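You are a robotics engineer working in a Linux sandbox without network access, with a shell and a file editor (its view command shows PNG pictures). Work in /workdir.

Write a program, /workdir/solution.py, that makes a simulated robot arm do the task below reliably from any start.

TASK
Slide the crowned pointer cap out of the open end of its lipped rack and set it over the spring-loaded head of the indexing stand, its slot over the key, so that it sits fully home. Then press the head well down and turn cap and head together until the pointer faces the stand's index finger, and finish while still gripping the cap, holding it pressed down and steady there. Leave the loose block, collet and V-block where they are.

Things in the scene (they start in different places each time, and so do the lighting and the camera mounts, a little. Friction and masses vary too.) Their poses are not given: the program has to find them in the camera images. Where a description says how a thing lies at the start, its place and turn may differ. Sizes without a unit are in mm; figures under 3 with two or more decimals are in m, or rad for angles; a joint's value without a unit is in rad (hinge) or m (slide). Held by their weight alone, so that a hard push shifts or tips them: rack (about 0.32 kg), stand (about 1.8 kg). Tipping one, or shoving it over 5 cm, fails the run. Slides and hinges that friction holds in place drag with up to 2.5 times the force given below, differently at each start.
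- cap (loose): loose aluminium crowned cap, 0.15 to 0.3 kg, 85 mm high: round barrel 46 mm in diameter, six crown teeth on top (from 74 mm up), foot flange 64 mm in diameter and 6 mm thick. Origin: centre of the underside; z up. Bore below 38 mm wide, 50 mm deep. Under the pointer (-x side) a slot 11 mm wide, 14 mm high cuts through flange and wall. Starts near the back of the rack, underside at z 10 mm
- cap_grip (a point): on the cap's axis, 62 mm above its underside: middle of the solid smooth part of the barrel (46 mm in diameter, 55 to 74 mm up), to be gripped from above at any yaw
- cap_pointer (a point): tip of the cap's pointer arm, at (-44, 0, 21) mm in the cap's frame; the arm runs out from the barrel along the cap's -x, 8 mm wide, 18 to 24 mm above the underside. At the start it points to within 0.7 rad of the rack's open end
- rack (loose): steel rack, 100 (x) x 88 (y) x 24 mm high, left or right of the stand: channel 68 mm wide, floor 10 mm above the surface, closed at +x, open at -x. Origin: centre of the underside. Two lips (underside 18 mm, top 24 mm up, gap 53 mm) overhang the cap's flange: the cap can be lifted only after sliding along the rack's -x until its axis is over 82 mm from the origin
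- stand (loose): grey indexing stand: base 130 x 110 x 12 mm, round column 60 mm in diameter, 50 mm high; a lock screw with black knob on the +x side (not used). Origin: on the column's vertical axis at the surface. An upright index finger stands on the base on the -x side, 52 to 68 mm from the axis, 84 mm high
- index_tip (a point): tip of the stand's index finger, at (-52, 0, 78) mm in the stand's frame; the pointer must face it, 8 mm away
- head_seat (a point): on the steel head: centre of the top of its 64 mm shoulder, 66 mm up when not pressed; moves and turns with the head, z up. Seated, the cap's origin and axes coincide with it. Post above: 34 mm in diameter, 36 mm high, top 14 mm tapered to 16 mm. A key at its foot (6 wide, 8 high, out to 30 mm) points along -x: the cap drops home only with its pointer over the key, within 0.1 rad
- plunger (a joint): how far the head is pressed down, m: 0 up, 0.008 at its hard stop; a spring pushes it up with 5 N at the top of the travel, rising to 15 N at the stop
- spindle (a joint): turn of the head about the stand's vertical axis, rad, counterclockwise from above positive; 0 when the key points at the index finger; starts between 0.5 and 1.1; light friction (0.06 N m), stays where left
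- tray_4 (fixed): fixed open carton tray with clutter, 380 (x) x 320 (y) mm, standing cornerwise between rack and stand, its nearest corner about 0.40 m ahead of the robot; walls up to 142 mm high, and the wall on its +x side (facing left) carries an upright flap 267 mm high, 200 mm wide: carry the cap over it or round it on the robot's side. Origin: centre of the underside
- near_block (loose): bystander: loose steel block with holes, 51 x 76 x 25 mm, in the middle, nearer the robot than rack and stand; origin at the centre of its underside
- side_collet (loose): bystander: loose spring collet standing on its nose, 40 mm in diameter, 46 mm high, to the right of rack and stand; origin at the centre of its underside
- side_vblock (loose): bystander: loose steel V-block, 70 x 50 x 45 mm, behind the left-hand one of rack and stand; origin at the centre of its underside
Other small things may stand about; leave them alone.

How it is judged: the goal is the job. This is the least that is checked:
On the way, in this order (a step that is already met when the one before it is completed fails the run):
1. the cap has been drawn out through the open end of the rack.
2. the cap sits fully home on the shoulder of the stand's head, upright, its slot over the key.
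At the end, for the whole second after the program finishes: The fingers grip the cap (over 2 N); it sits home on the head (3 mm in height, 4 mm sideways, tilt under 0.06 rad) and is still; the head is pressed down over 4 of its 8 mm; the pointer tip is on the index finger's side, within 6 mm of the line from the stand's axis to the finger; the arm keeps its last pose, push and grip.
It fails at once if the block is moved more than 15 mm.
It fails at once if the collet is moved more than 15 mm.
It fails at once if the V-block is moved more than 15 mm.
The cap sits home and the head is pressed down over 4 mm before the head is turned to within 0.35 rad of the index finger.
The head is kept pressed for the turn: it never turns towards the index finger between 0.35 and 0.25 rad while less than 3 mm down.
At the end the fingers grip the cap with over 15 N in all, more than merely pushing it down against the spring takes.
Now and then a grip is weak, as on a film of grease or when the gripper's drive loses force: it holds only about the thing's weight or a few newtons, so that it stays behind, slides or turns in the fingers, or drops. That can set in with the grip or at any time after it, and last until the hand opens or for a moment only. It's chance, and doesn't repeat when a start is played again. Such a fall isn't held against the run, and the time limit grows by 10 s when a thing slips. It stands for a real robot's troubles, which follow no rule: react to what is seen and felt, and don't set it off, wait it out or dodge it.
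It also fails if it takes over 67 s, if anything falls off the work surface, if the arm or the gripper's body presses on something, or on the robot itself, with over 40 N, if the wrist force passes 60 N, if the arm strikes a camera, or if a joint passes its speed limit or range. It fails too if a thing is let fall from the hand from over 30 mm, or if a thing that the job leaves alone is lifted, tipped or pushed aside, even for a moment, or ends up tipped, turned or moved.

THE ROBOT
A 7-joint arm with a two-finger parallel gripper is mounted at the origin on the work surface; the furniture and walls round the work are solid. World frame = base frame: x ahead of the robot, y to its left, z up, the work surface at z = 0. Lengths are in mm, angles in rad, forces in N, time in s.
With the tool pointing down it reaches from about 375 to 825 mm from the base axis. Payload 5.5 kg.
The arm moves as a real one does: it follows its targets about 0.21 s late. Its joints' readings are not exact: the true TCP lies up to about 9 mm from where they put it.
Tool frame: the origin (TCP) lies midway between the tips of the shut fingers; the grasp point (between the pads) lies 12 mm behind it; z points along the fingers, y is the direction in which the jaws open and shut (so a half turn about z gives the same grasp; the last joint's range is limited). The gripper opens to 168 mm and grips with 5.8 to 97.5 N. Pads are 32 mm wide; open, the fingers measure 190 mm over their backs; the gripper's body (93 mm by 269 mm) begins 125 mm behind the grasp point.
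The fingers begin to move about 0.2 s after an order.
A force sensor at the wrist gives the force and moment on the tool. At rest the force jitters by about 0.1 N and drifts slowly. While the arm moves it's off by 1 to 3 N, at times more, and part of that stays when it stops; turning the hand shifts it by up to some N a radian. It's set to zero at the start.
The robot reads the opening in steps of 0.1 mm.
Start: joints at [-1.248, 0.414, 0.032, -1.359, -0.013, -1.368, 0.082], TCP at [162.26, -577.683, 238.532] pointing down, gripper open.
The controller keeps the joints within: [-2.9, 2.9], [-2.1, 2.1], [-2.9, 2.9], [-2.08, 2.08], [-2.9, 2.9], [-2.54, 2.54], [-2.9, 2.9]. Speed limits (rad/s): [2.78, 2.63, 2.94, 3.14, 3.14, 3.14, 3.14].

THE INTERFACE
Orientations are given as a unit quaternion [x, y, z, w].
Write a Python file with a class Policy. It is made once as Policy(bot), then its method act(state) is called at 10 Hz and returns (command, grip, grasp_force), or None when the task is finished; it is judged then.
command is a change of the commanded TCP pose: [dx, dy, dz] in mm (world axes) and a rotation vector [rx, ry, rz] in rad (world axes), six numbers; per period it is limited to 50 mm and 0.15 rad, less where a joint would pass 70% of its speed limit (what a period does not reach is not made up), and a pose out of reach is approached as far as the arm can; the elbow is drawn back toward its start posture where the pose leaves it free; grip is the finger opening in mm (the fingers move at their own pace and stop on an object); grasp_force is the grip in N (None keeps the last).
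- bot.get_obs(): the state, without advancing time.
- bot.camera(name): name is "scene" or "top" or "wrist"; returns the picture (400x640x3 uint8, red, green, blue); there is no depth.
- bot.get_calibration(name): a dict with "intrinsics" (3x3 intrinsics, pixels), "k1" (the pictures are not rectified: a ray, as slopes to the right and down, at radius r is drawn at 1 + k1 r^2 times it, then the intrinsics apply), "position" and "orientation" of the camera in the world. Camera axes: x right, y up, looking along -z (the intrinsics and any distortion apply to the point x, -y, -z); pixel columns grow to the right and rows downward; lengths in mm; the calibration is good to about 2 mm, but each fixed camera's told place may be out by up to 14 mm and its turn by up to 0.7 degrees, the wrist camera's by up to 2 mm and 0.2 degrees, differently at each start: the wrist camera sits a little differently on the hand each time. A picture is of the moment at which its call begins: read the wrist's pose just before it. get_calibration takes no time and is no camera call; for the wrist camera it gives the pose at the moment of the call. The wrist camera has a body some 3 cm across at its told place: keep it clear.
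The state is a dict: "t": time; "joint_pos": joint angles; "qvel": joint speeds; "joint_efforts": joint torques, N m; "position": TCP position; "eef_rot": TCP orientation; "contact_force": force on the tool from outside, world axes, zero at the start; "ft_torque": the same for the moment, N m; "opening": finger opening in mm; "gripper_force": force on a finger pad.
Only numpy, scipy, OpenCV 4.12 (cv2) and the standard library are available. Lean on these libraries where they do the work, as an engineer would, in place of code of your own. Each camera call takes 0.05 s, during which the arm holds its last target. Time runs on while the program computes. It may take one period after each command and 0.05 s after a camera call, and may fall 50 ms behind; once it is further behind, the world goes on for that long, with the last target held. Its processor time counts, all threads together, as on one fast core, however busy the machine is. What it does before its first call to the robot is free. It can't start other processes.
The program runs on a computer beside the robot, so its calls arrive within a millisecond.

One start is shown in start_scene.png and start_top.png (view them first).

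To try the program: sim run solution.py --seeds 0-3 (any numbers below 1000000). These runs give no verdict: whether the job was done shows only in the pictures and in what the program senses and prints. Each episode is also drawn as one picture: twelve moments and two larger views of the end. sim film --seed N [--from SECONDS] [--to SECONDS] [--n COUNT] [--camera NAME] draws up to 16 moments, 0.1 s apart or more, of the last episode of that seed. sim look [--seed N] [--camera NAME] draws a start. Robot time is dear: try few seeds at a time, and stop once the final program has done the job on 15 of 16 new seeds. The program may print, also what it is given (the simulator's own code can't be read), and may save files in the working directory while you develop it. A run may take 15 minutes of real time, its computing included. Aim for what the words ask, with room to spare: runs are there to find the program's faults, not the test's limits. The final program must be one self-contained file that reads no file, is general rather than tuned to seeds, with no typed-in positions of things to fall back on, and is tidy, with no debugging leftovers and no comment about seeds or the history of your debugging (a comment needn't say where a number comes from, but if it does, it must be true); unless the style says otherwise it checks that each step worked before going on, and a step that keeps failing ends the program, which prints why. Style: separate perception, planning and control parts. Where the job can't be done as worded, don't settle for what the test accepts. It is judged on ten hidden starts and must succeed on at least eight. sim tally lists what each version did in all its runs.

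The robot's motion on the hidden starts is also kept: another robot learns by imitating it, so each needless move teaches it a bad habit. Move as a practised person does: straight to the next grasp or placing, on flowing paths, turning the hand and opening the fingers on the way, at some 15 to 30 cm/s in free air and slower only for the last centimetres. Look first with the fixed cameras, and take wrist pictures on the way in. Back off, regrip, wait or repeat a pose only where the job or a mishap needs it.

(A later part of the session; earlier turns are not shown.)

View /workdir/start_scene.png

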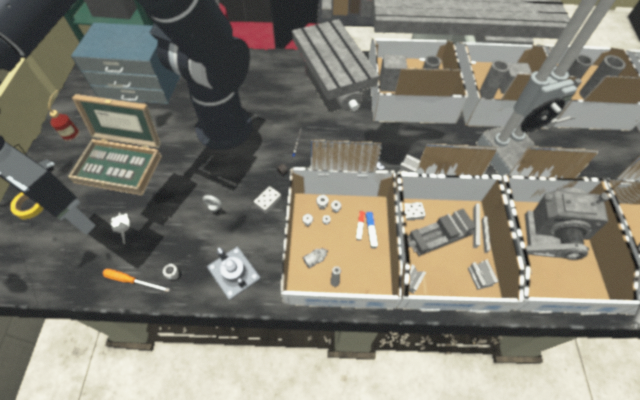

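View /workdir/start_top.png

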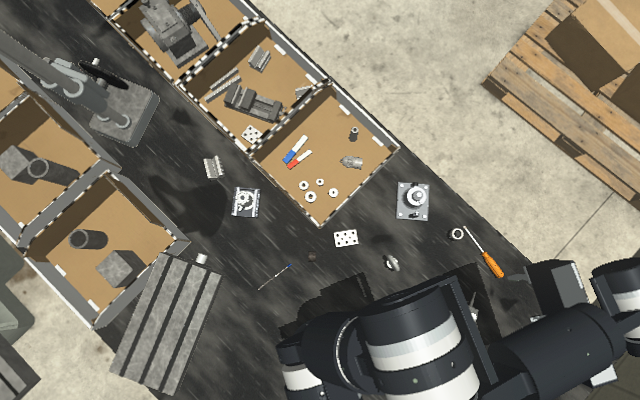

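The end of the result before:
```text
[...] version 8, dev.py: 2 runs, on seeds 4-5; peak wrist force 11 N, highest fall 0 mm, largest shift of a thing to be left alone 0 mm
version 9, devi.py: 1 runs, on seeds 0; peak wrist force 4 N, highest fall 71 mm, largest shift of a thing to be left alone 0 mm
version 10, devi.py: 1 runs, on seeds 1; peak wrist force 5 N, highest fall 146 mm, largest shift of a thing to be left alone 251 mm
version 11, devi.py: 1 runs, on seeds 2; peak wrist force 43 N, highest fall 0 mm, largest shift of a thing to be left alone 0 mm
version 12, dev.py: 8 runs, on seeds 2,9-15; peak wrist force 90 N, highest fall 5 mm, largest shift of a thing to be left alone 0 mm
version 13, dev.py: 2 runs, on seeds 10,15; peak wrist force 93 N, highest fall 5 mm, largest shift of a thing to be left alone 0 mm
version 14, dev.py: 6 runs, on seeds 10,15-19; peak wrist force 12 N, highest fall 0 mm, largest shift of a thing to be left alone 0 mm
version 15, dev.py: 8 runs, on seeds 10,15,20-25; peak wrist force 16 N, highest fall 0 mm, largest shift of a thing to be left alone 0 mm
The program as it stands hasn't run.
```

```bash
cd /workdir; python3 sm.py 34170 31719 32468 31936 33380 33208 32981 31452; python3 lg.py 34170 | cut -c1-220
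```

View /workdir/a.png

```text
34170 rackmove 0.3 exit -87.7 dz[0.0 1.1] Fd 5 capviews 25 H0 0.5 -0.2 -61.2 -1.17 Hend 0.7 0.6 -61.2 -1.19 rest 0.0 key 0.82 ks 0.1 push[10.8 12.4] end 11.6 clr 36 q4 -2.02 q7 1.9 ming 80 slid 0.2 cpu 24
31719 rackmove 1.3 exit -86.9 dz[0.0 1.2] Fd 4 capviews 16 H0 -0.5 0.4 -61.8 -0.22 Hend 2.0 0.7 -61.4 -0.25 rest 0.0 key 0.80 ks 6.0 push[10.0 13.6] end 12.1 clr 40 q4 -2.05 q7 1.6 ming 23 slid 3.1 cpu 52
32468 rackmove 1.7 exit -87.1 dz[-0.0 1.3] Fd 2 capviews 19 H0 -0.2 1.4 -61.5 0.63 Hend -0.3 1.7 -61.5 0.63 rest 0.0 key 0.97 ks 5.2 push[8.2 12.8] end 11.6 clr 22 q4 -2.07 q7 1.5 ming 80 slid 0.3 cpu 28
31936 rackmove 2.1 exit -87.5 dz[-0.1 1.3] Fd 3 capviews 16 H0 -0.4 1.7 -61.8 0.55 Hend -0.5 2.2 -61.8 0.55 rest 0.0 key 1.10 ks 4.8 push[8.7 17.6] end 12.2 clr 26 q4 -2.07 q7 1.6 ming 80 slid 0.2 cpu 30
33380 rackmove 1.4 exit -87.2 dz[-0.0 1.3] Fd 2 capviews 17 H0 -0.9 0.5 -61.8 1.13 Hend -0.5 0.2 -61.8 1.11 rest 0.0 key 0.63 ks 4.5 push[11.3 12.5] end 12.5 clr 29 q4 -2.03 q7 1.5 ming 80 slid 0.5 cpu 25
33208 rackmove 1.4 exit -87.2 dz[-0.3 0.0] Fd 9 capviews 10 H0 -0.8 0.6 -61.5 1.70 Hend -0.9 -0.0 -61.5 1.68 rest 0.0 key 0.70 ks 0.6 push[9.7 12.8] end 11.4 clr 27 q4 -2.04 q7 2.0 ming 80 slid 0.1 cpu 26
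32981 rackmove 0.9 exit -87.4 dz[0.0 1.3] Fd 2 capviews 18 H0 1.1 0.5 -60.6 0.90 Hend 1.0 2.1 -60.6 0.86 rest 0.0 key 0.53 ks 2.7 push[9.4 11.3] end 10.9 clr 19 q4 -1.99 q7 2.0 ming 80 slid 0.5 cpu 32
31452 rackmove 1.6 exit -87.2 dz[0.0 1.2] Fd 4 capviews 17 H0 -0.8 0.5 -61.8 0.30 Hend -0.4 1.8 -61.8 0.31 rest 0.0 key 0.97 ks 3.5 push[10.2 12.7] end 11.6 clr 23 q4 -2.05 q7 1.6 ming 80 slid 0.5 cpu 35
0 0.28 pick/foll h 162.2 -577.4 250.0 -1.30 |e 0.3 0.2 -0.1 |F -0.0 -0.0 -0.0 |o167.7 g0
1 0.51 pick/foll h 162.2 -577.4 250.2 -1.30 |e 3.5 2.7 -1.4 |F -0.0 0.1 -0.0 |o167.7 g0
2 0.66 pick/foll h 162.3 -577.5 250.8 -1.29 |e 12.5 9.7 -4.8 |F -0.4 -0.0 0.1 |o154.2 g0
3 0.81 pick/foll h 164.1 -576.4 250.8 -1.27 |e 27.4 21.8 -10.2 |F -2.1 -1.1 0.1 |o122.4 g0 |R 448.7 -348.1 0.4 0.02
4 0.96 pick/foll h 173.7 -568.8 246.9 -1.20 |e 35.4 28.3 -11.9 |F -2.6 -1.0 0.7 |o92.4 g0 |R 448.7 -347.0 0.6 0.02
5 1.11 pick/foll h 188.7 -557.1 242.3 -1.09 |e 38.0 31.0 -13.0 |F -0.8 -0.6 1.1 |o88.2 g0 |R 449.3 -345.2 -0.1 0.02 |C 455.2 -343.0 9.9 -0.18
6 1.26 pick/foll h 205.9 -543.6 237.2 -0.96 |e 38.5 31.9 -13.6 |F -3.1 1.1 -0.2 |o88.1 g0 |R 449.2 -345.0 0.1 0.02 |C 455.1 -342.6 10.1 -0.17
7 1.41 pick/foll h 223.5 -529.4 231.7 -0.83 |e 38.6 31.9 -13.6 |F -0.8 -1.5 0.6 |o88.0 g0 |R 449.2 -345.1 0.5 0.02 |C 455.0 -342.6 10.5 -0.18
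8 1.56 pick/foll h 241.1 -515.1 226.1 -0.70 |e 37.4 30.9 -13.2 |F -3.6 -2.4 0.2 |o88.0 g0 |R 449.4 -344.7 0.5 0.02 |C 455.2 -342.4 10.5 -0.18
9 1.71 pick/foll h 258.7 -500.9 220.6 -0.56 |e 37.6 30.9 -13.3 |F -2.4 -1.1 0.2 |o88.0 g0 |R 449.7 -344.6 0.4 0.02 |C 455.4 -342.4 10.4 -0.19
10 1.86 pick/foll h 275.5 -487.3 215.2 -0.43 |e 38.4 31.4 -13.6 |F -3.2 -0.5 0.5 |o88.0 g0 |R 449.8 -344.8 0.5 0.02 |C 455.5 -342.7 10.5 -0.19
11 2.01 pick/foll h 292.9 -473.4 209.6 -0.30 |e 38.8 31.6 -13.7 |F -4.1 -2.2 1.4 |o88.0 g0 |R 450.2 -344.4 0.4 0.02 |C 455.8 -342.7 10.4 -0.19
12 2.16 pick/foll h 310.6 -459.3 204.1 -0.17 |e 38.9 31.6 -13.9 |F -2.8 -3.7 1.6 |o88.0 g0 |R 450.6 -344.3 0.1 0.02 |C 456.1 -342.7 10.1 -0.20
13 2.31 pick/foll h 328.4 -445.2 198.4 -0.03 |e 39.0 31.6 -14.0 |F -3.1 -6.1 0.5 |o88.0 g0 |R 450.8 -344.4 -0.1 0.02 |C 456.3 -342.8 9.9 -0.20
14 2.46 pick/foll h 346.2 -431.2 192.9 0.10 |e 39.1 31.6 -14.3 |F -4.1 -3.7 0.7 |o88.0 g0 |R 451.1 -344.7 -0.3 0.02 |C 456.6 -343.0 9.7 -0.20
15 2.61 pick/foll h 364.2 -417.5 188.5 0.24 |e 38.9 31.7 -15.6 |F -4.0 -6.6 -0.5 |o88.0 g0 |R 451.3 -345.0 -0.1 0.02 |C 456.8 -343.4 9.9 -0.20
16 2.76 pick/foll h 382.4 -403.8 184.2 0.37 |e 38.6 31.9 -17.0 |F -3.6 -4.2 1.7 |o88.0 g0 |R 451.4 -345.3 -0.3 0.02 |C 456.9 -343.7 9.7 -0.21
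17 2.91 pick/foll h 400.3 -389.9 178.5 0.51 |e 38.0 31.0 -17.5 |F -2.4 -5.5 1.4 |o88.0 g0 |R 451.9 -345.6 -0.1 0.02 |C 457.3 -344.3 9.9 -0.21
18 3.06 pick/foll h 418.1 -376.2 172.7 0.64 |e 33.0 26.9 -21.1 |F -2.0 -7.9 1.9 |o88.0 g0 |R 452.1 -345.7 0.2 0.02 |C 457.6 -344.5 10.2 -0.21
19 3.21 pick/foll h 435.3 -363.4 166.3 0.76 |e 21.4 18.3 -29.6 |F -2.7 -7.7 0.9 |o88.0 g0 |R 452.3 -345.9 0.3 0.02 |C 457.7 -344.6 10.3 -0.22
20 3.36 pick/foll h 448.8 -353.5 157.1 0.86 |e 9.0 8.9 -38.7 |F -1.8 -6.0 0.9 |o88.0 g0 |R 452.5 -345.9 0.6 0.02 |C 457.9 -344.7 10.6 -0.22
21 3.51 pick/foll h 457.4 -346.7 142.3 0.91 |e 0.5 2.0 -42.8 |F -1.2 -7.0 0.3 |o88.0 g0 |R 452.7 -346.0 0.7 0.02 |C 458.0 -344.8 10.7 -0.22
22 3.66 pick/foll h 458.6 -344.6 122.7 0.93 |e -0.6 -0.1 -39.2 |F -1.2 -7.4 -0.2 |o88.0 g0 |R 452.8 -346.0 0.9 0.02 |C 458.1 -344.8 10.9 -0.22
23 3.81 pick/foll h 457.6 -345.1 103.4 0.94 |e 0.6 0.5 -29.0 |F -1.7 -8.2 0.3 |o88.0 g0 |R 452.9 -345.8 1.0 0.02 |C 458.2 -344.6 11.0 -0.22
24 3.96 pick/foll h 457.7 -344.7 87.6 0.94 |e 0.5 0.3 -15.4 |F -1.0 -7.9 -0.3 |o88.0 g0 |R 453.0 -345.5 1.2 0.02 |C 458.2 -344.3 11.2 -0.22
25 4.11 pick/foll h 457.7 -344.9 77.8 0.94 |e 0.5 0.5 -5.6 |F -1.8 -7.4 -0.7 |o88.0 g0 |R 453.0 -345.5 1.2 0.02 |C 458.2 -344.3 11.2 -0.22
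26 4.26 pick/wait h 457.7 -345.7 74.2 0.94 |e 0.6 1.4 -2.1 |F -1.4 -8.1 0.0 |o88.0 g0 |R 453.0 -345.3 1.3 0.02 |C 458.3 -344.2 11.3 -0.23
27 4.41 pick/wait h 456.9 -344.4 72.7 0.94 |e 1.3 0.1 -0.6 |F -1.4 -7.3 0.4 |o88.0 g0 |R 453.0 -345.3 1.4 0.02 |C 458.3 -344.1 11.4 -0.23
28 4.56 pick h 456.5 -343.8 72.1 0.94 |e 1.7 -0.5 0.1 |F -1.5 -6.9 0.3 |o74.5 g0 |R 453.0 -345.3 1.4 0.02 |C 458.2 -344.1 11.4 -0.23
29 4.71 draw_out/ h 457.7 -344.5 72.5 0.94 |e 0.5 0.0 -0.2 |F -3.7 -6.9 1.1 |o45.2 g80 |R 453.0 -345.4 1.3 0.02 |C 458.2 -344.2 11.3 -0.23 |H 0.5 -0.2 -61.2 -1.17 in 5.2 1.1 10.0
30 4.86 draw_out/ h 458.0 -344.6 72.5 0.94 |e -1.2 -1.0 0.9 |F -1.8 -7.7 -1.5 |o45.2 g80 |R 453.0 -345.5 1.4 0.02 |H 0.7 0.6 -61.2 -1.18 (0.7 0.6 -61.2 -1.19 s0.63) in 4.9 1.7 10.0
31 5.01 draw_out/ h 458.1 -344.8 72.7 0.94 |e -11.3 -1.6 1.2 |F -1.6 -7.3 -2.3 |o45.2 g80 |R 452.9 -345.6 1.4 0.02 |H 0.7 0.6 -61.2 -1.18 (0.6 0.6 -61.2 -1.19 s0.63) in 5.2 1.5 10.2
32 5.16 draw_out/ h 456.7 -345.8 73.1 0.94 |e -26.4 -0.9 0.2 |F -0.6 -6.8 -2.3 |o45.2 g80 |R 452.9 -345.3 1.4 0.02 |H 0.7 0.6 -61.2 -1.18 (0.9 0.7 -61.2 -1.20 s0.54) in 3.7 0.4 10.6
33 5.31 draw_out/ h 448.6 -346.6 72.5 0.94 |e -34.2 -0.4 0.1 |F 0.0 -8.9 -0.5 |o45.2 g80 |R 452.8 -345.3 1.4 0.02 |H 0.7 0.6 -61.2 -1.18 (0.6 0.6 -61.2 -1.19 s0.63) in -4.3 -0.2 10.0
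34 5.46 draw_out/ h 433.9 -345.1 73.1 0.94 |e -35.4 -1.7 -0.6 |F -1.5 -7.5 -1.4 |o45.2 g80 |R 453.0 -344.6 1.6 0.02 |H 0.7 0.6 -61.2 -1.19 (0.6 0.6 -61.2 -1.19 s0.61) in -19.3 0.7 10.3
35 5.61 draw_out/ h 417.8 -346.4 73.7 0.94 |e -35.5 -1.2 -1.1 |F -1.8 -7.9 -1.0 |o45.2 g80 |R 453.1 -345.4 1.6 0.02 |H 0.7 0.6 -61.2 -1.19 (0.6 0.6 -61.2 -1.19 s0.65) in -35.3 0.7 10.9
36 5.76 draw_out/ h 401.3 -347.2 73.4 0.94 |e -32.2 -1.0 -0.8 |F -1.6 -7.4 -0.4 |o45.2 g80 |R 453.3 -345.3 1.6 0.03 |H 0.7 0.6 -61.2 -1.19 (0.8 0.6 -61.2 -1.19 s0.59) in -52.0 0.4 10.6
37 5.91 draw_out/ h 385.4 -348.0 73.2 0.94 |e -19.3 0.4 -0.7 |F -1.1 -7.8 -2.3 |o45.2 g80 |R 452.9 -344.7 1.8 0.02 |H 0.7 0.6 -61.2 -1.19 (0.7 0.6 -61.2 -1.19 s0.63) in -67.6 -1.2 10.3
38 6.06 draw_out h 372.7 -348.6 73.4 0.94 |e -6.7 1.2 -0.8 |F -2.9 -8.0 -2.3 |o45.2 g80 |R 452.9 -344.9 1.9 0.02 |H 0.7 0.6 -61.2 -1.19 (0.9 0.7 -61.2 -1.20 s0.62) in -80.4 -1.3 10.3
39 6.21 seat/foll h 367.3 -349.1 73.4 0.93 |e -1.2 1.6 -0.3 |F -1.7 -7.6 -1.5 |o45.2 g80 |R 453.1 -345.0 1.9 0.02 |H 0.7 0.6 -61.2 -1.19 (0.8 0.6 -61.2 -1.19 s0.62)
40 6.36 seat/foll h 365.4 -349.3 73.3 0.93 |e 0.6 1.9 5.8 |F -2.2 -7.7 -1.9 |o45.2 g80 |R 453.0 -345.0 1.9 0.02 |H 0.7 0.6 -61.2 -1.19 (0.8 0.7 -61.2 -1.19 s0.62)
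41 6.51 seat/foll h 365.5 -348.0 73.4 0.94 |e 0.6 0.6 22.3 |F -1.7 -7.5 -2.6 |o45.2 g80 |R 453.0 -345.1 1.9 0.02 |H 0.7 0.6 -61.2 -1.19 (0.8 0.6 -61.2 -1.19 s0.62)
42 6.66 seat/foll h 364.6 -346.5 78.3 0.94 |e 1.4 0.3 47.3 |F -2.2 -6.5 -3.8 |o45.2 g80 |R 453.0 -345.1 1.9 0.02 |H 0.7 0.6 -61.2 -1.19 (0.8 0.6 -61.2 -1.19 s0.61)
43 6.81 seat/foll h 365.5 -347.1 95.1 0.94 |e 0.7 11.2 56.9 |F -1.6 -7.4 -4.3 |o45.2 g80 |R 453.0 -345.2 1.9 0.02 |H 0.7 0.6 -61.2 -1.19 (0.7 0.7 -61.2 -1.20 s0.66)
44 6.96 seat/foll h 366.5 -346.1 121.0 0.95 |e -0.1 36.5 48.7 |F -3.1 -9.8 -1.9 |o45.2 g80 |R 453.0 -345.4 1.9 0.02 |H 0.7 0.6 -61.2 -1.19 (0.7 0.7 -61.2 -1.20 s0.64)
45 7.11 seat/foll h 366.4 -337.4 146.6 0.98 |e 0.3 65.7 34.3 |F -2.4 -9.4 -4.2 |o45.2 g80 |R 453.1 -345.7 1.8 0.02 |H 0.7 0.6 -61.2 -1.19 (0.7 0.7 -61.2 -1.19 s0.64)
46 7.26 seat/foll h 367.9 -317.6 167.9 1.05 |e -0.8 86.2 22.9 |F -0.8 -10.0 -1.3 |o45.2 g80 |R 453.3 -346.1 1.8 0.02 |H 0.7 0.6 -61.2 -1.19 (0.7 0.8 -61.2 -1.20 s0.60)
47 7.41 seat/foll h 368.8 -282.0 181.2 1.15 |e -1.3 88.4 18.9 |F -0.9 -8.6 -0.8 |o45.2 g80 |R 453.5 -346.2 2.0 0.02 |H 0.7 0.6 -61.2 -1.19 (0.5 0.9 -61.2 -1.19 s0.64)
48 7.56 seat/foll h 369.8 -242.7 192.1 1.28 |e -1.9 89.6 17.8 |F -0.1 -10.5 -2.6 |o45.2 g80 |R 454.1 -346.4 2.1 0.02 |H 0.7 0.7 -61.2 -1.19 (0.7 0.9 -61.2 -1.19 s0.62)
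49 7.71 seat/foll h 370.5 -203.9 201.8 1.40 |e -2.3 91.2 17.7 |F 0.5 -9.0 -2.3 |o45.2 g80 |H 0.7 0.7 -61.2 -1.19 (0.4 1.0 -61.2 -1.18 s0.63)
50 7.86 seat/foll h 371.2 -163.9 211.4 1.52 |e -2.9 91.5 15.8 |F 0.8 -7.6 -3.1 |o45.2 g80 |H 0.7 0.7 -61.2 -1.19 (0.4 0.8 -61.2 -1.19 s0.57)
51 8.01 seat/foll h 372.1 -123.3 220.9 1.65 |e -4.1 91.5 10.2 |F -0.1 -9.2 -0.9 |o45.2 g80 |H 0.7 0.7 -61.2 -1.19 (0.5 0.7 -61.2 -1.19 s0.51)
52 8.16 seat/foll h 372.7 -82.6 228.7 1.78 |e -5.2 91.3 3.3 |F 3.1 -8.5 -0.7 |o45.2 g80 |H 0.7 0.7 -61.2 -1.19 (1.1 0.7 -61.2 -1.19 s0.50)
53 8.31 seat/foll h 372.7 -41.9 233.3 1.90 |e -4.0 90.8 -2.0 |F 1.5 -10.4 -1.3 |o45.2 g80 |H 0.7 0.7 -61.2 -1.19 (1.0 0.6 -61.2 -1.19 s0.60)
54 8.46 seat/foll h 372.6 -1.2 234.9 2.03 |e 2.7 89.4 -6.2 |F 2.8 -9.9 -1.5 |o45.2 g80 |S 443.3 276.6 2.4 0.50 k0.39 |H 0.7 0.7 -61.2 -1.19 (1.2 0.6 -61.2 -1.19 s0.57)
55 8.61 seat/foll h 373.2 38.9 234.9 2.10 |e 14.3 87.6 -10.7 |F 2.6 -9.1 -2.8 |o45.2 g80 |S 443.9 277.5 2.6 0.50 k0.39 |H 0.7 0.7 -61.2 -1.19 (1.0 0.8 -61.2 -1.18 s0.50)
56 8.76 seat/foll h 374.5 77.5 232.5 2.07 |e 27.5 87.3 -13.5 |F -0.2 -10.7 -1.7 |o45.2 g80 |S 444.3 278.3 3.4 0.50 k0.39 |H 0.8 0.7 -61.2 -1.19 (1.0 0.8 -61.2 -1.18 s0.52)
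57 8.91 seat/foll h 385.4 115.9 228.9 2.03 |e 25.0 70.7 -12.9 |F -0.0 -9.7 -0.2 |o45.2 g80 |S 444.7 279.5 4.1 0.50 k0.80 |H 0.8 0.7 -61.2 -1.19 (1.2 0.8 -61.2 -1.19 s0.53)
58 9.06 seat/foll h 397.7 152.3 223.9 2.05 |e 25.2 67.2 -12.6 |F 3.8 -6.9 -2.8 |o45.2 g80 |S 445.4 281.0 4.4 0.50 k0.80 |H 0.8 0.7 -61.2 -1.19 (1.2 0.8 -61.2 -1.19 s0.58)
59 9.21 seat/foll h 408.6 179.6 219.6 2.14 |e 30.5 81.9 -17.6 |F 3.6 -8.1 -2.2 |o45.2 g80 |S 445.8 282.0 4.7 0.50 k0.39 |H 0.8 0.7 -61.2 -1.19 (1.0 0.8 -61.2 -1.19 s0.52)
60 9.36 seat/foll h 421.5 211.2 215.0 2.23 |e 23.7 66.3 -23.5 |F 3.0 -9.8 -1.4 |o45.2 g80 |S 446.3 283.1 4.9 0.50 k0.81 |H 0.8 0.7 -61.2 -1.19 (0.9 0.8 -61.2 -1.18 s0.57)
61 9.51 seat/foll h 435.4 248.2 206.4 2.25 |e 12.1 35.0 -30.0 |F 3.8 -7.1 -1.8 |o45.2 g80 |S 446.7 283.9 4.8 0.50 k0.82 |H 0.8 0.7 -61.2 -1.19 (0.7 0.8 -61.2 -1.19 s0.53)
62 9.66 seat/foll h 442.4 269.9 194.3 2.34 |e 5.3 14.2 -31.1 |F 3.4 -7.0 -1.9 |o45.2 g80 |S 446.8 284.6 4.6 0.50 k0.82 |H 0.8 0.7 -61.2 -1.19 (0.8 0.6 -61.2 -1.18 s0.61)
63 9.81 seat/foll h 445.8 281.2 181.7 2.43 |e 2.0 3.5 -30.4 |F 3.0 -6.1 -1.3 |o45.2 g80 |S 446.9 285.0 4.4 0.50 k0.82 |H 0.8 0.7 -61.2 -1.19 (0.5 0.5 -61.2 -1.18 s0.52)
64 9.96 seat/foll h 448.7 285.3 169.5 2.47 |e -0.8 -0.3 -26.4 |F 4.6 -6.0 -1.6 |o45.2 g80 |S 446.9 285.1 4.2 0.50 k0.82 |H 0.8 0.7 -61.2 -1.19 (0.1 0.6 -61.2 -1.19 s0.42)
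65 10.11 seat/foll h 448.1 284.0 155.8 2.49 |e -0.2 1.2 -17.0 |F 3.9 -8.2 -3.2 |o45.2 g80 |S 446.8 285.3 4.0 0.50 k0.82 |H 0.7 0.7 -61.2 -1.18 (0.5 0.5 -61.2 -1.18 s0.49)
66 10.26 seat/foll h 447.8 284.6 146.3 2.50 |e -0.0 0.8 -10.3 |F 4.6 -7.2 -2.5 |o45.2 g80 |S 446.8 285.4 3.9 0.50 k0.82 |H 0.7 0.7 -61.2 -1.18 (0.4 0.5 -61.2 -1.18 s0.47)
67 10.41 seat/foll h 448.0 284.9 141.0 2.50 |e -0.3 0.5 -7.5 |F 4.0 -7.7 -1.7 |o45.2 g80 |S 446.8 285.4 3.8 0.50 k0.82 |H 0.7 0.7 -61.2 -1.18 (0.4 0.5 -61.2 -1.18 s0.47)
68 10.56 seat/foll h 448.6 284.4 137.6 2.50 |e -0.8 1.0 -6.6 |F 4.6 -6.9 -2.2 |o45.2 g80 |S 446.8 285.4 3.7 0.50 k0.82 |H 0.7 0.6 -61.2 -1.18 (0.5 0.5 -61.2 -1.18 s0.47)
69 10.71 seat h 448.1 284.2 134.5 2.50 |e 0.0 0.0 3.0 |F 5.8 -6.7 3.7 |o45.2 g80 |S 446.7 285.4 3.7 0.50 k0.82 |H 0.7 0.6 -61.2 -1.18 (0.6 0.5 -61.2 -1.18 s0.47)
70 10.86 seat/foll h 447.1 284.2 132.5 2.50 |e 0.9 0.2 6.0 |F 5.9 -5.5 4.7 |o45.2 g80 |S 446.7 285.4 3.7 0.50 k0.82 |H 0.7 0.6 -61.2 -1.18 (0.9 0.7 -61.2 -1.19 s0.50)
71 11.01 seat/foll h 448.1 284.6 135.1 2.50 |e -0.4 0.7 8.3 |F 4.1 -6.4 2.0 |o45.2 g80 |S 446.7 285.4 3.6 0.50 k0.82 |H 0.7 0.6 -61.2 -1.18 (0.5 0.5 -61.2 -1.18 s0.48)
72 11.16 seat/foll h 447.8 284.1 137.6 2.51 |e -0.1 1.5 7.0 |F 4.5 -6.8 -2.1 |o45.2 g80 |S 446.7 285.4 3.6 0.50 k0.82 |H 0.7 0.6 -61.2 -1.18 (0.3 0.4 -61.2 -1.18 s0.44)
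73 11.31 seat/foll h 447.5 284.8 141.1 2.53 |e 0.1 0.8 3.5 |F 4.1 -7.2 -1.5 |o45.2 g80 |S 446.8 285.4 3.6 0.50 k0.82 |H 0.7 0.6 -61.2 -1.18 (0.3 0.4 -61.2 -1.19 s0.46)
74 11.46 seat/foll h 447.6 285.5 143.4 2.59 |e 0.1 0.1 0.2 |F 5.2 -7.1 -2.1 |o45.2 g80 |S 446.8 285.4 3.6 0.50 k0.82 |H 0.7 0.6 -61.2 -1.18 (0.8 0.7 -61.2 -1.18 s0.52)
75 11.61 seat/foll h 447.7 285.4 144.3 2.62 |e -0.0 0.2 -3.8 |F 4.9 -6.5 -2.2 |o45.2 g80 |S 446.8 285.4 3.5 0.50 k0.82 |H 0.6 0.6 -61.2 -1.19 (0.2 0.6 -61.2 -1.19 s0.47)
76 11.76 seat/foll h 447.7 285.0 145.0 2.64 |e -0.1 0.6 -7.0 |F 4.9 -6.3 -2.0 |o45.2 g80 |S 446.8 285.4 3.5 0.50 k0.82 |H 0.7 0.6 -61.2 -1.19 (0.8 0.7 -61.2 -1.19 s0.53)
77 11.91 seat/foll h 447.1 284.6 143.2 2.64 |e 0.6 1.0 -8.0 |F 5.3 -5.3 -2.0 |o45.2 g80 |S 446.8 285.4 3.5 0.50 k0.82 |H 0.7 0.6 -61.2 -1.19 (0.9 0.8 -61.2 -1.19 s0.52)
78 12.06 seat/foll h 447.1 284.8 139.3 2.64 |e 0.7 0.8 -6.8 |F 4.6 -6.3 -1.9 |o45.2 g80 |S 446.9 285.4 3.5 0.50 k0.82 |H 0.7 0.6 -61.2 -1.19 (0.7 0.7 -61.2 -1.18 s0.56)
79 12.21 seat h 447.2 284.9 136.1 2.64 |e 0.0 0.0 3.0 |F 4.6 -6.8 1.8 |o45.2 g80 |S 446.9 285.4 3.4 0.50 k0.82 |H 0.7 0.6 -61.2 -1.19 (0.8 0.7 -61.2 -1.19 s0.56)
80 12.36 seat/foll h 447.3 285.0 134.7 2.64 |e 0.0 0.1 5.4 |F 3.9 -8.3 2.1 |o45.2 g80 |S 446.9 285.4 3.4 0.50 k0.82 |H 0.7 0.6 -61.2 -1.19 (0.7 0.7 -61.2 -1.19 s0.57)
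81 12.51 seat/foll h 448.7 286.2 136.9 2.64 |e -1.0 -0.6 7.2 |F 4.5 -6.2 -3.2 |o45.2 g80 |S 446.8 285.4 3.4 0.50 k0.82 |H 0.7 0.6 -61.2 -1.19 (0.7 0.8 -61.2 -1.19 s0.56)
82 12.66 seat/foll h 447.5 285.2 138.9 2.64 |e 0.3 0.3 5.7 |F 4.2 -6.6 -2.8 |o45.2 g80 |S 446.8 285.4 3.3 0.50 k0.82 |H 0.7 0.6 -61.2 -1.19 (0.7 0.7 -61.2 -1.19 s0.58)
83 12.81 seat/foll h 448.0 285.6 142.7 2.60 |e -0.2 -0.2 1.8 |F 5.1 -7.2 -3.1 |o45.2 g80 |S 446.8 285.4 3.3 0.50 k0.82 |H 0.7 0.6 -61.2 -1.19 (0.3 0.5 -61.2 -1.19 s0.49)
84 12.96 seat/foll h 448.7 285.9 145.8 2.51 |e -1.0 -0.5 -1.3 |F 4.6 -7.6 -1.9 |o45.2 g80 |S 446.8 285.4 3.3 0.50 k0.82 |H 0.7 0.6 -61.2 -1.19 (0.6 0.6 -61.2 -1.19 s0.47)
85 13.11 seat/foll h 449.2 285.9 147.5 2.42 |e -1.4 -0.6 -3.9 |F 3.4 -6.8 -2.1 |o45.2 g80 |S 446.8 285.3 3.3 0.50 k0.82 |H 0.6 0.7 -61.2 -1.19 (0.3 0.8 -61.2 -1.23 s0.45)
86 13.26 seat/foll h 448.7 285.9 146.9 2.38 |e -1.0 -0.6 -6.4 |F 4.2 -7.4 -1.4 |o45.2 g80 |S 446.7 285.3 3.3 0.50 k0.82 |H 0.6 0.6 -61.2 -1.19 (0.7 0.6 -61.2 -1.18 s0.47)
87 13.41 seat/foll h 447.3 284.9 144.5 2.37 |e 0.3 0.4 -6.6 |F 3.9 -7.3 -1.9 |o45.2 g80 |S 446.7 285.2 3.3 0.50 k0.82 |H 0.7 0.6 -61.2 -1.19 (0.7 0.4 -61.2 -1.18 s0.48)
88 13.56 seat/foll h 447.2 284.5 141.8 2.37 |e 0.4 0.7 -6.7 |F 3.9 -7.0 -2.2 |o45.2 g80 |S 446.7 285.2 3.3 0.50 k0.82 |H 0.7 0.6 -61.2 -1.19 (0.7 0.4 -61.2 -1.17 s0.50)
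89 13.71 seat/foll h 448.4 285.4 139.5 2.37 |e -0.8 -0.2 -7.0 |F 4.0 -7.6 -2.2 |o45.2 g80 |S 446.7 285.2 3.3 0.50 k0.82 |H 0.7 0.6 -61.2 -1.18 (0.6 0.5 -61.2 -1.17 s0.51)
90 13.86 seat/foll h 448.3 285.5 136.5 2.36 |e -0.7 -0.3 -6.2 |F 3.9 -7.0 -2.9 |o45.2 g80 |S 446.6 285.2 3.3 0.50 k0.82 |H 0.7 0.6 -61.2 -1.18 (0.7 0.4 -61.2 -1.18 s0.46)
91 14.01 seat/foll h 447.6 285.0 133.4 2.36 |e -0.1 0.2 -4.8 |F 4.1 -7.5 -2.5 |o45.2 g80 |S 446.6 285.2 3.3 0.50 k0.82 |H 0.7 0.6 -61.2 -1.18 (0.8 0.4 -61.2 -1.18 s0.52)
92 14.16 seat/foll h 447.5 284.9 131.0 2.36 |e 0.0 0.3 -4.2 |F 3.6 -7.2 -2.2 |o45.2 g80 |S 446.6 285.2 3.3 0.50 k0.82 |H 0.7 0.6 -61.2 -1.18 (0.9 0.5 -61.2 -1.18 s0.52)
93 14.31 seat/foll h 447.5 284.9 129.1 2.36 |e 0.0 0.3 -4.0 |F 3.8 -6.7 -2.0 |o45.2 g80 |S 446.6 285.3 3.3 0.50 k0.82 |H 0.7 0.6 -61.2 -1.18 (0.9 0.5 -61.2 -1.18 s0.51)
94 14.46 press h 447.5 284.9 127.5 2.36 |e -0.0 0.3 -3.7 |F 3.5 -7.4 3.1 |o45.2 g80 |S 446.6 285.3 3.3 0.50 k0.82 |H 0.7 0.6 -61.2 -1.18 (1.0 0.5 -61.2 -1.18 s0.63)
95 14.61 press h 447.5 284.9 125.9 2.36 |e -0.1 0.3 -3.0 |F 3.1 -7.5 4.5 |o45.2 g80 |S 446.5 285.3 3.3 0.50 k0.82 |H 0.7 0.6 -61.2 -1.18 (0.9 0.4 -61.2 -1.17 s0.53)
96 14.76 press h 447.5 284.9 124.4 2.36 |e -0.1 0.3 -1.9 |F 3.6 -7.6 6.4 |o45.2 g80 |S 446.5 285.3 3.2 0.50 k0.82 |H 0.7 0.6 -61.2 -1.18 (0.9 0.6 -61.2 -1.18 s0.53)
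97 14.91 press h 447.5 284.9 123.4 2.36 |e -0.1 0.3 -1.1 |F 3.8 -6.7 7.3 |o45.2 g80 |S 446.5 285.3 3.2 0.50 k0.82 |H 0.7 0.6 -61.2 -1.19 (0.3 0.8 -61.2 -1.23 s0.48)
98 15.06 turn_to_i h 447.3 284.8 122.7 2.36 |e -0.0 0.5 -0.5 |F 5.6 -6.2 8.6 |o45.2 g80 |S 446.4 285.4 3.2 0.50 k0.82 |H 0.7 0.6 -61.2 -1.20 (0.2 0.8 -61.2 -1.25 s0.43)
99 15.21 turn_to_i h 446.9 284.5 122.1 2.36 |e 0.4 0.8 0.2 |F 5.7 -6.3 9.3 |o45.2 g80 |S 446.4 285.4 3.2 0.50 k0.82 |H 0.7 0.6 -61.2 -1.19 (0.9 0.5 -61.2 -1.18 s0.55)
100 15.36 turn_to_i h 446.4 284.3 121.6 2.35 |e 0.8 0.9 1.0 |F 7.5 -4.3 10.1 |o45.2 g80 |S 446.4 285.4 3.1 0.50 k0.82 |H 0.7 0.6 -61.2 -1.19 (0.9 0.5 -61.2 -1.18 s0.56)
101 15.51 turn_to_i h 446.3 284.4 121.6 2.31 |e 0.9 0.7 1.2 |F 5.4 -5.0 10.2 |o45.2 g80 |S 446.3 285.4 3.1 0.50 k0.82 |H 0.7 0.6 -61.2 -1.19 (0.8 0.6 -61.2 -1.17 s0.56)
102 15.66 turn_to_i h 446.3 284.2 121.5 2.22 |e 0.8 0.8 1.1 |F 4.1 -8.1 9.0 |o45.2 g80 |S 446.3 285.4 3.1 0.50 k0.82 |H 0.7 0.6 -61.2 -1.19 (0.8 0.6 -61.2 -1.18 s0.57)
103 15.81 turn_to_i h 446.5 284.1 121.5 2.12 |e 0.5 0.8 1.2 |F 2.7 -7.2 9.3 |o45.2 g80 |S 446.2 285.4 3.1 0.50 k0.82 |H 0.7 0.6 -61.2 -1.19 (0.7 0.8 -61.2 -1.19 s0.53)
104 15.96 turn_to_i h 446.9 283.9 121.6 2.01 |e -0.1 0.9 1.3 |F 4.2 -9.5 9.8 |o45.2 g80 |S 446.1 285.4 3.1 0.50 k0.82 |H 0.7 0.6 -61.2 -1.19 (0.6 0.7 -61.2 -1.19 s0.49)
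105 16.11 turn_to_i h 446.9 283.8 121.5 1.90 |e -0.3 1.0 1.3 |F 2.3 -10.2 9.3 |o45.2 g80 |S 445.9 285.4 3.1 0.50 k0.82 |H 0.7 0.6 -61.2 -1.19 (0.7 0.5 -61.2 -1.18 s0.45)
106 16.26 turn_to_i h 447.0 283.7 121.5 1.80 |e -0.6 1.1 1.5 |F 2.4 -10.9 9.9 |o45.2 g80 |S 445.7 285.4 3.1 0.50 k0.82 |H 0.7 0.6 -61.2 -1.19 (0.8 0.5 -61.2 -1.18 s0.46)
107 16.41 turn_to_i h 446.9 283.6 121.5 1.73 |e -0.6 1.1 1.6 |F 2.4 -11.9 9.9 |o45.2 g80 |S 445.6 285.4 3.1 0.50 k0.82 |H 0.7 0.6 -61.2 -1.19 (0.8 0.4 -61.2 -1.18 s0.51)
108 16.56 turn_to_i h 446.7 283.7 121.7 1.70 |e -0.4 1.1 1.4 |F 2.4 -11.5 10.0 |o45.2 g80 |S 445.6 285.4 3.1 0.50 k0.82 |H 0.7 0.6 -61.2 -1.19 (0.8 0.4 -61.2 -1.18 s0.50)
109 16.71 turn_to_i h 446.7 283.7 121.8 1.69 |e -0.4 1.1 1.4 |F 2.3 -11.0 9.5 |o45.2 g80 |S 445.5 285.4 3.1 0.50 k0.82 |H 0.7 0.6 -61.2 -1.19 (0.9 0.4 -61.2 -1.19 s0.50)
110 16.86  h 446.7 283.7 121.8 1.69 |e -0.4 1.1 1.4 |F 2.3 -11.2 9.4 |o45.2 g80 |S 445.5 285.4 3.1 0.50 k0.82 |H 0.7 0.6 -61.2 -1.19 (0.9 0.4 -61.2 -1.19 s0.53)
```

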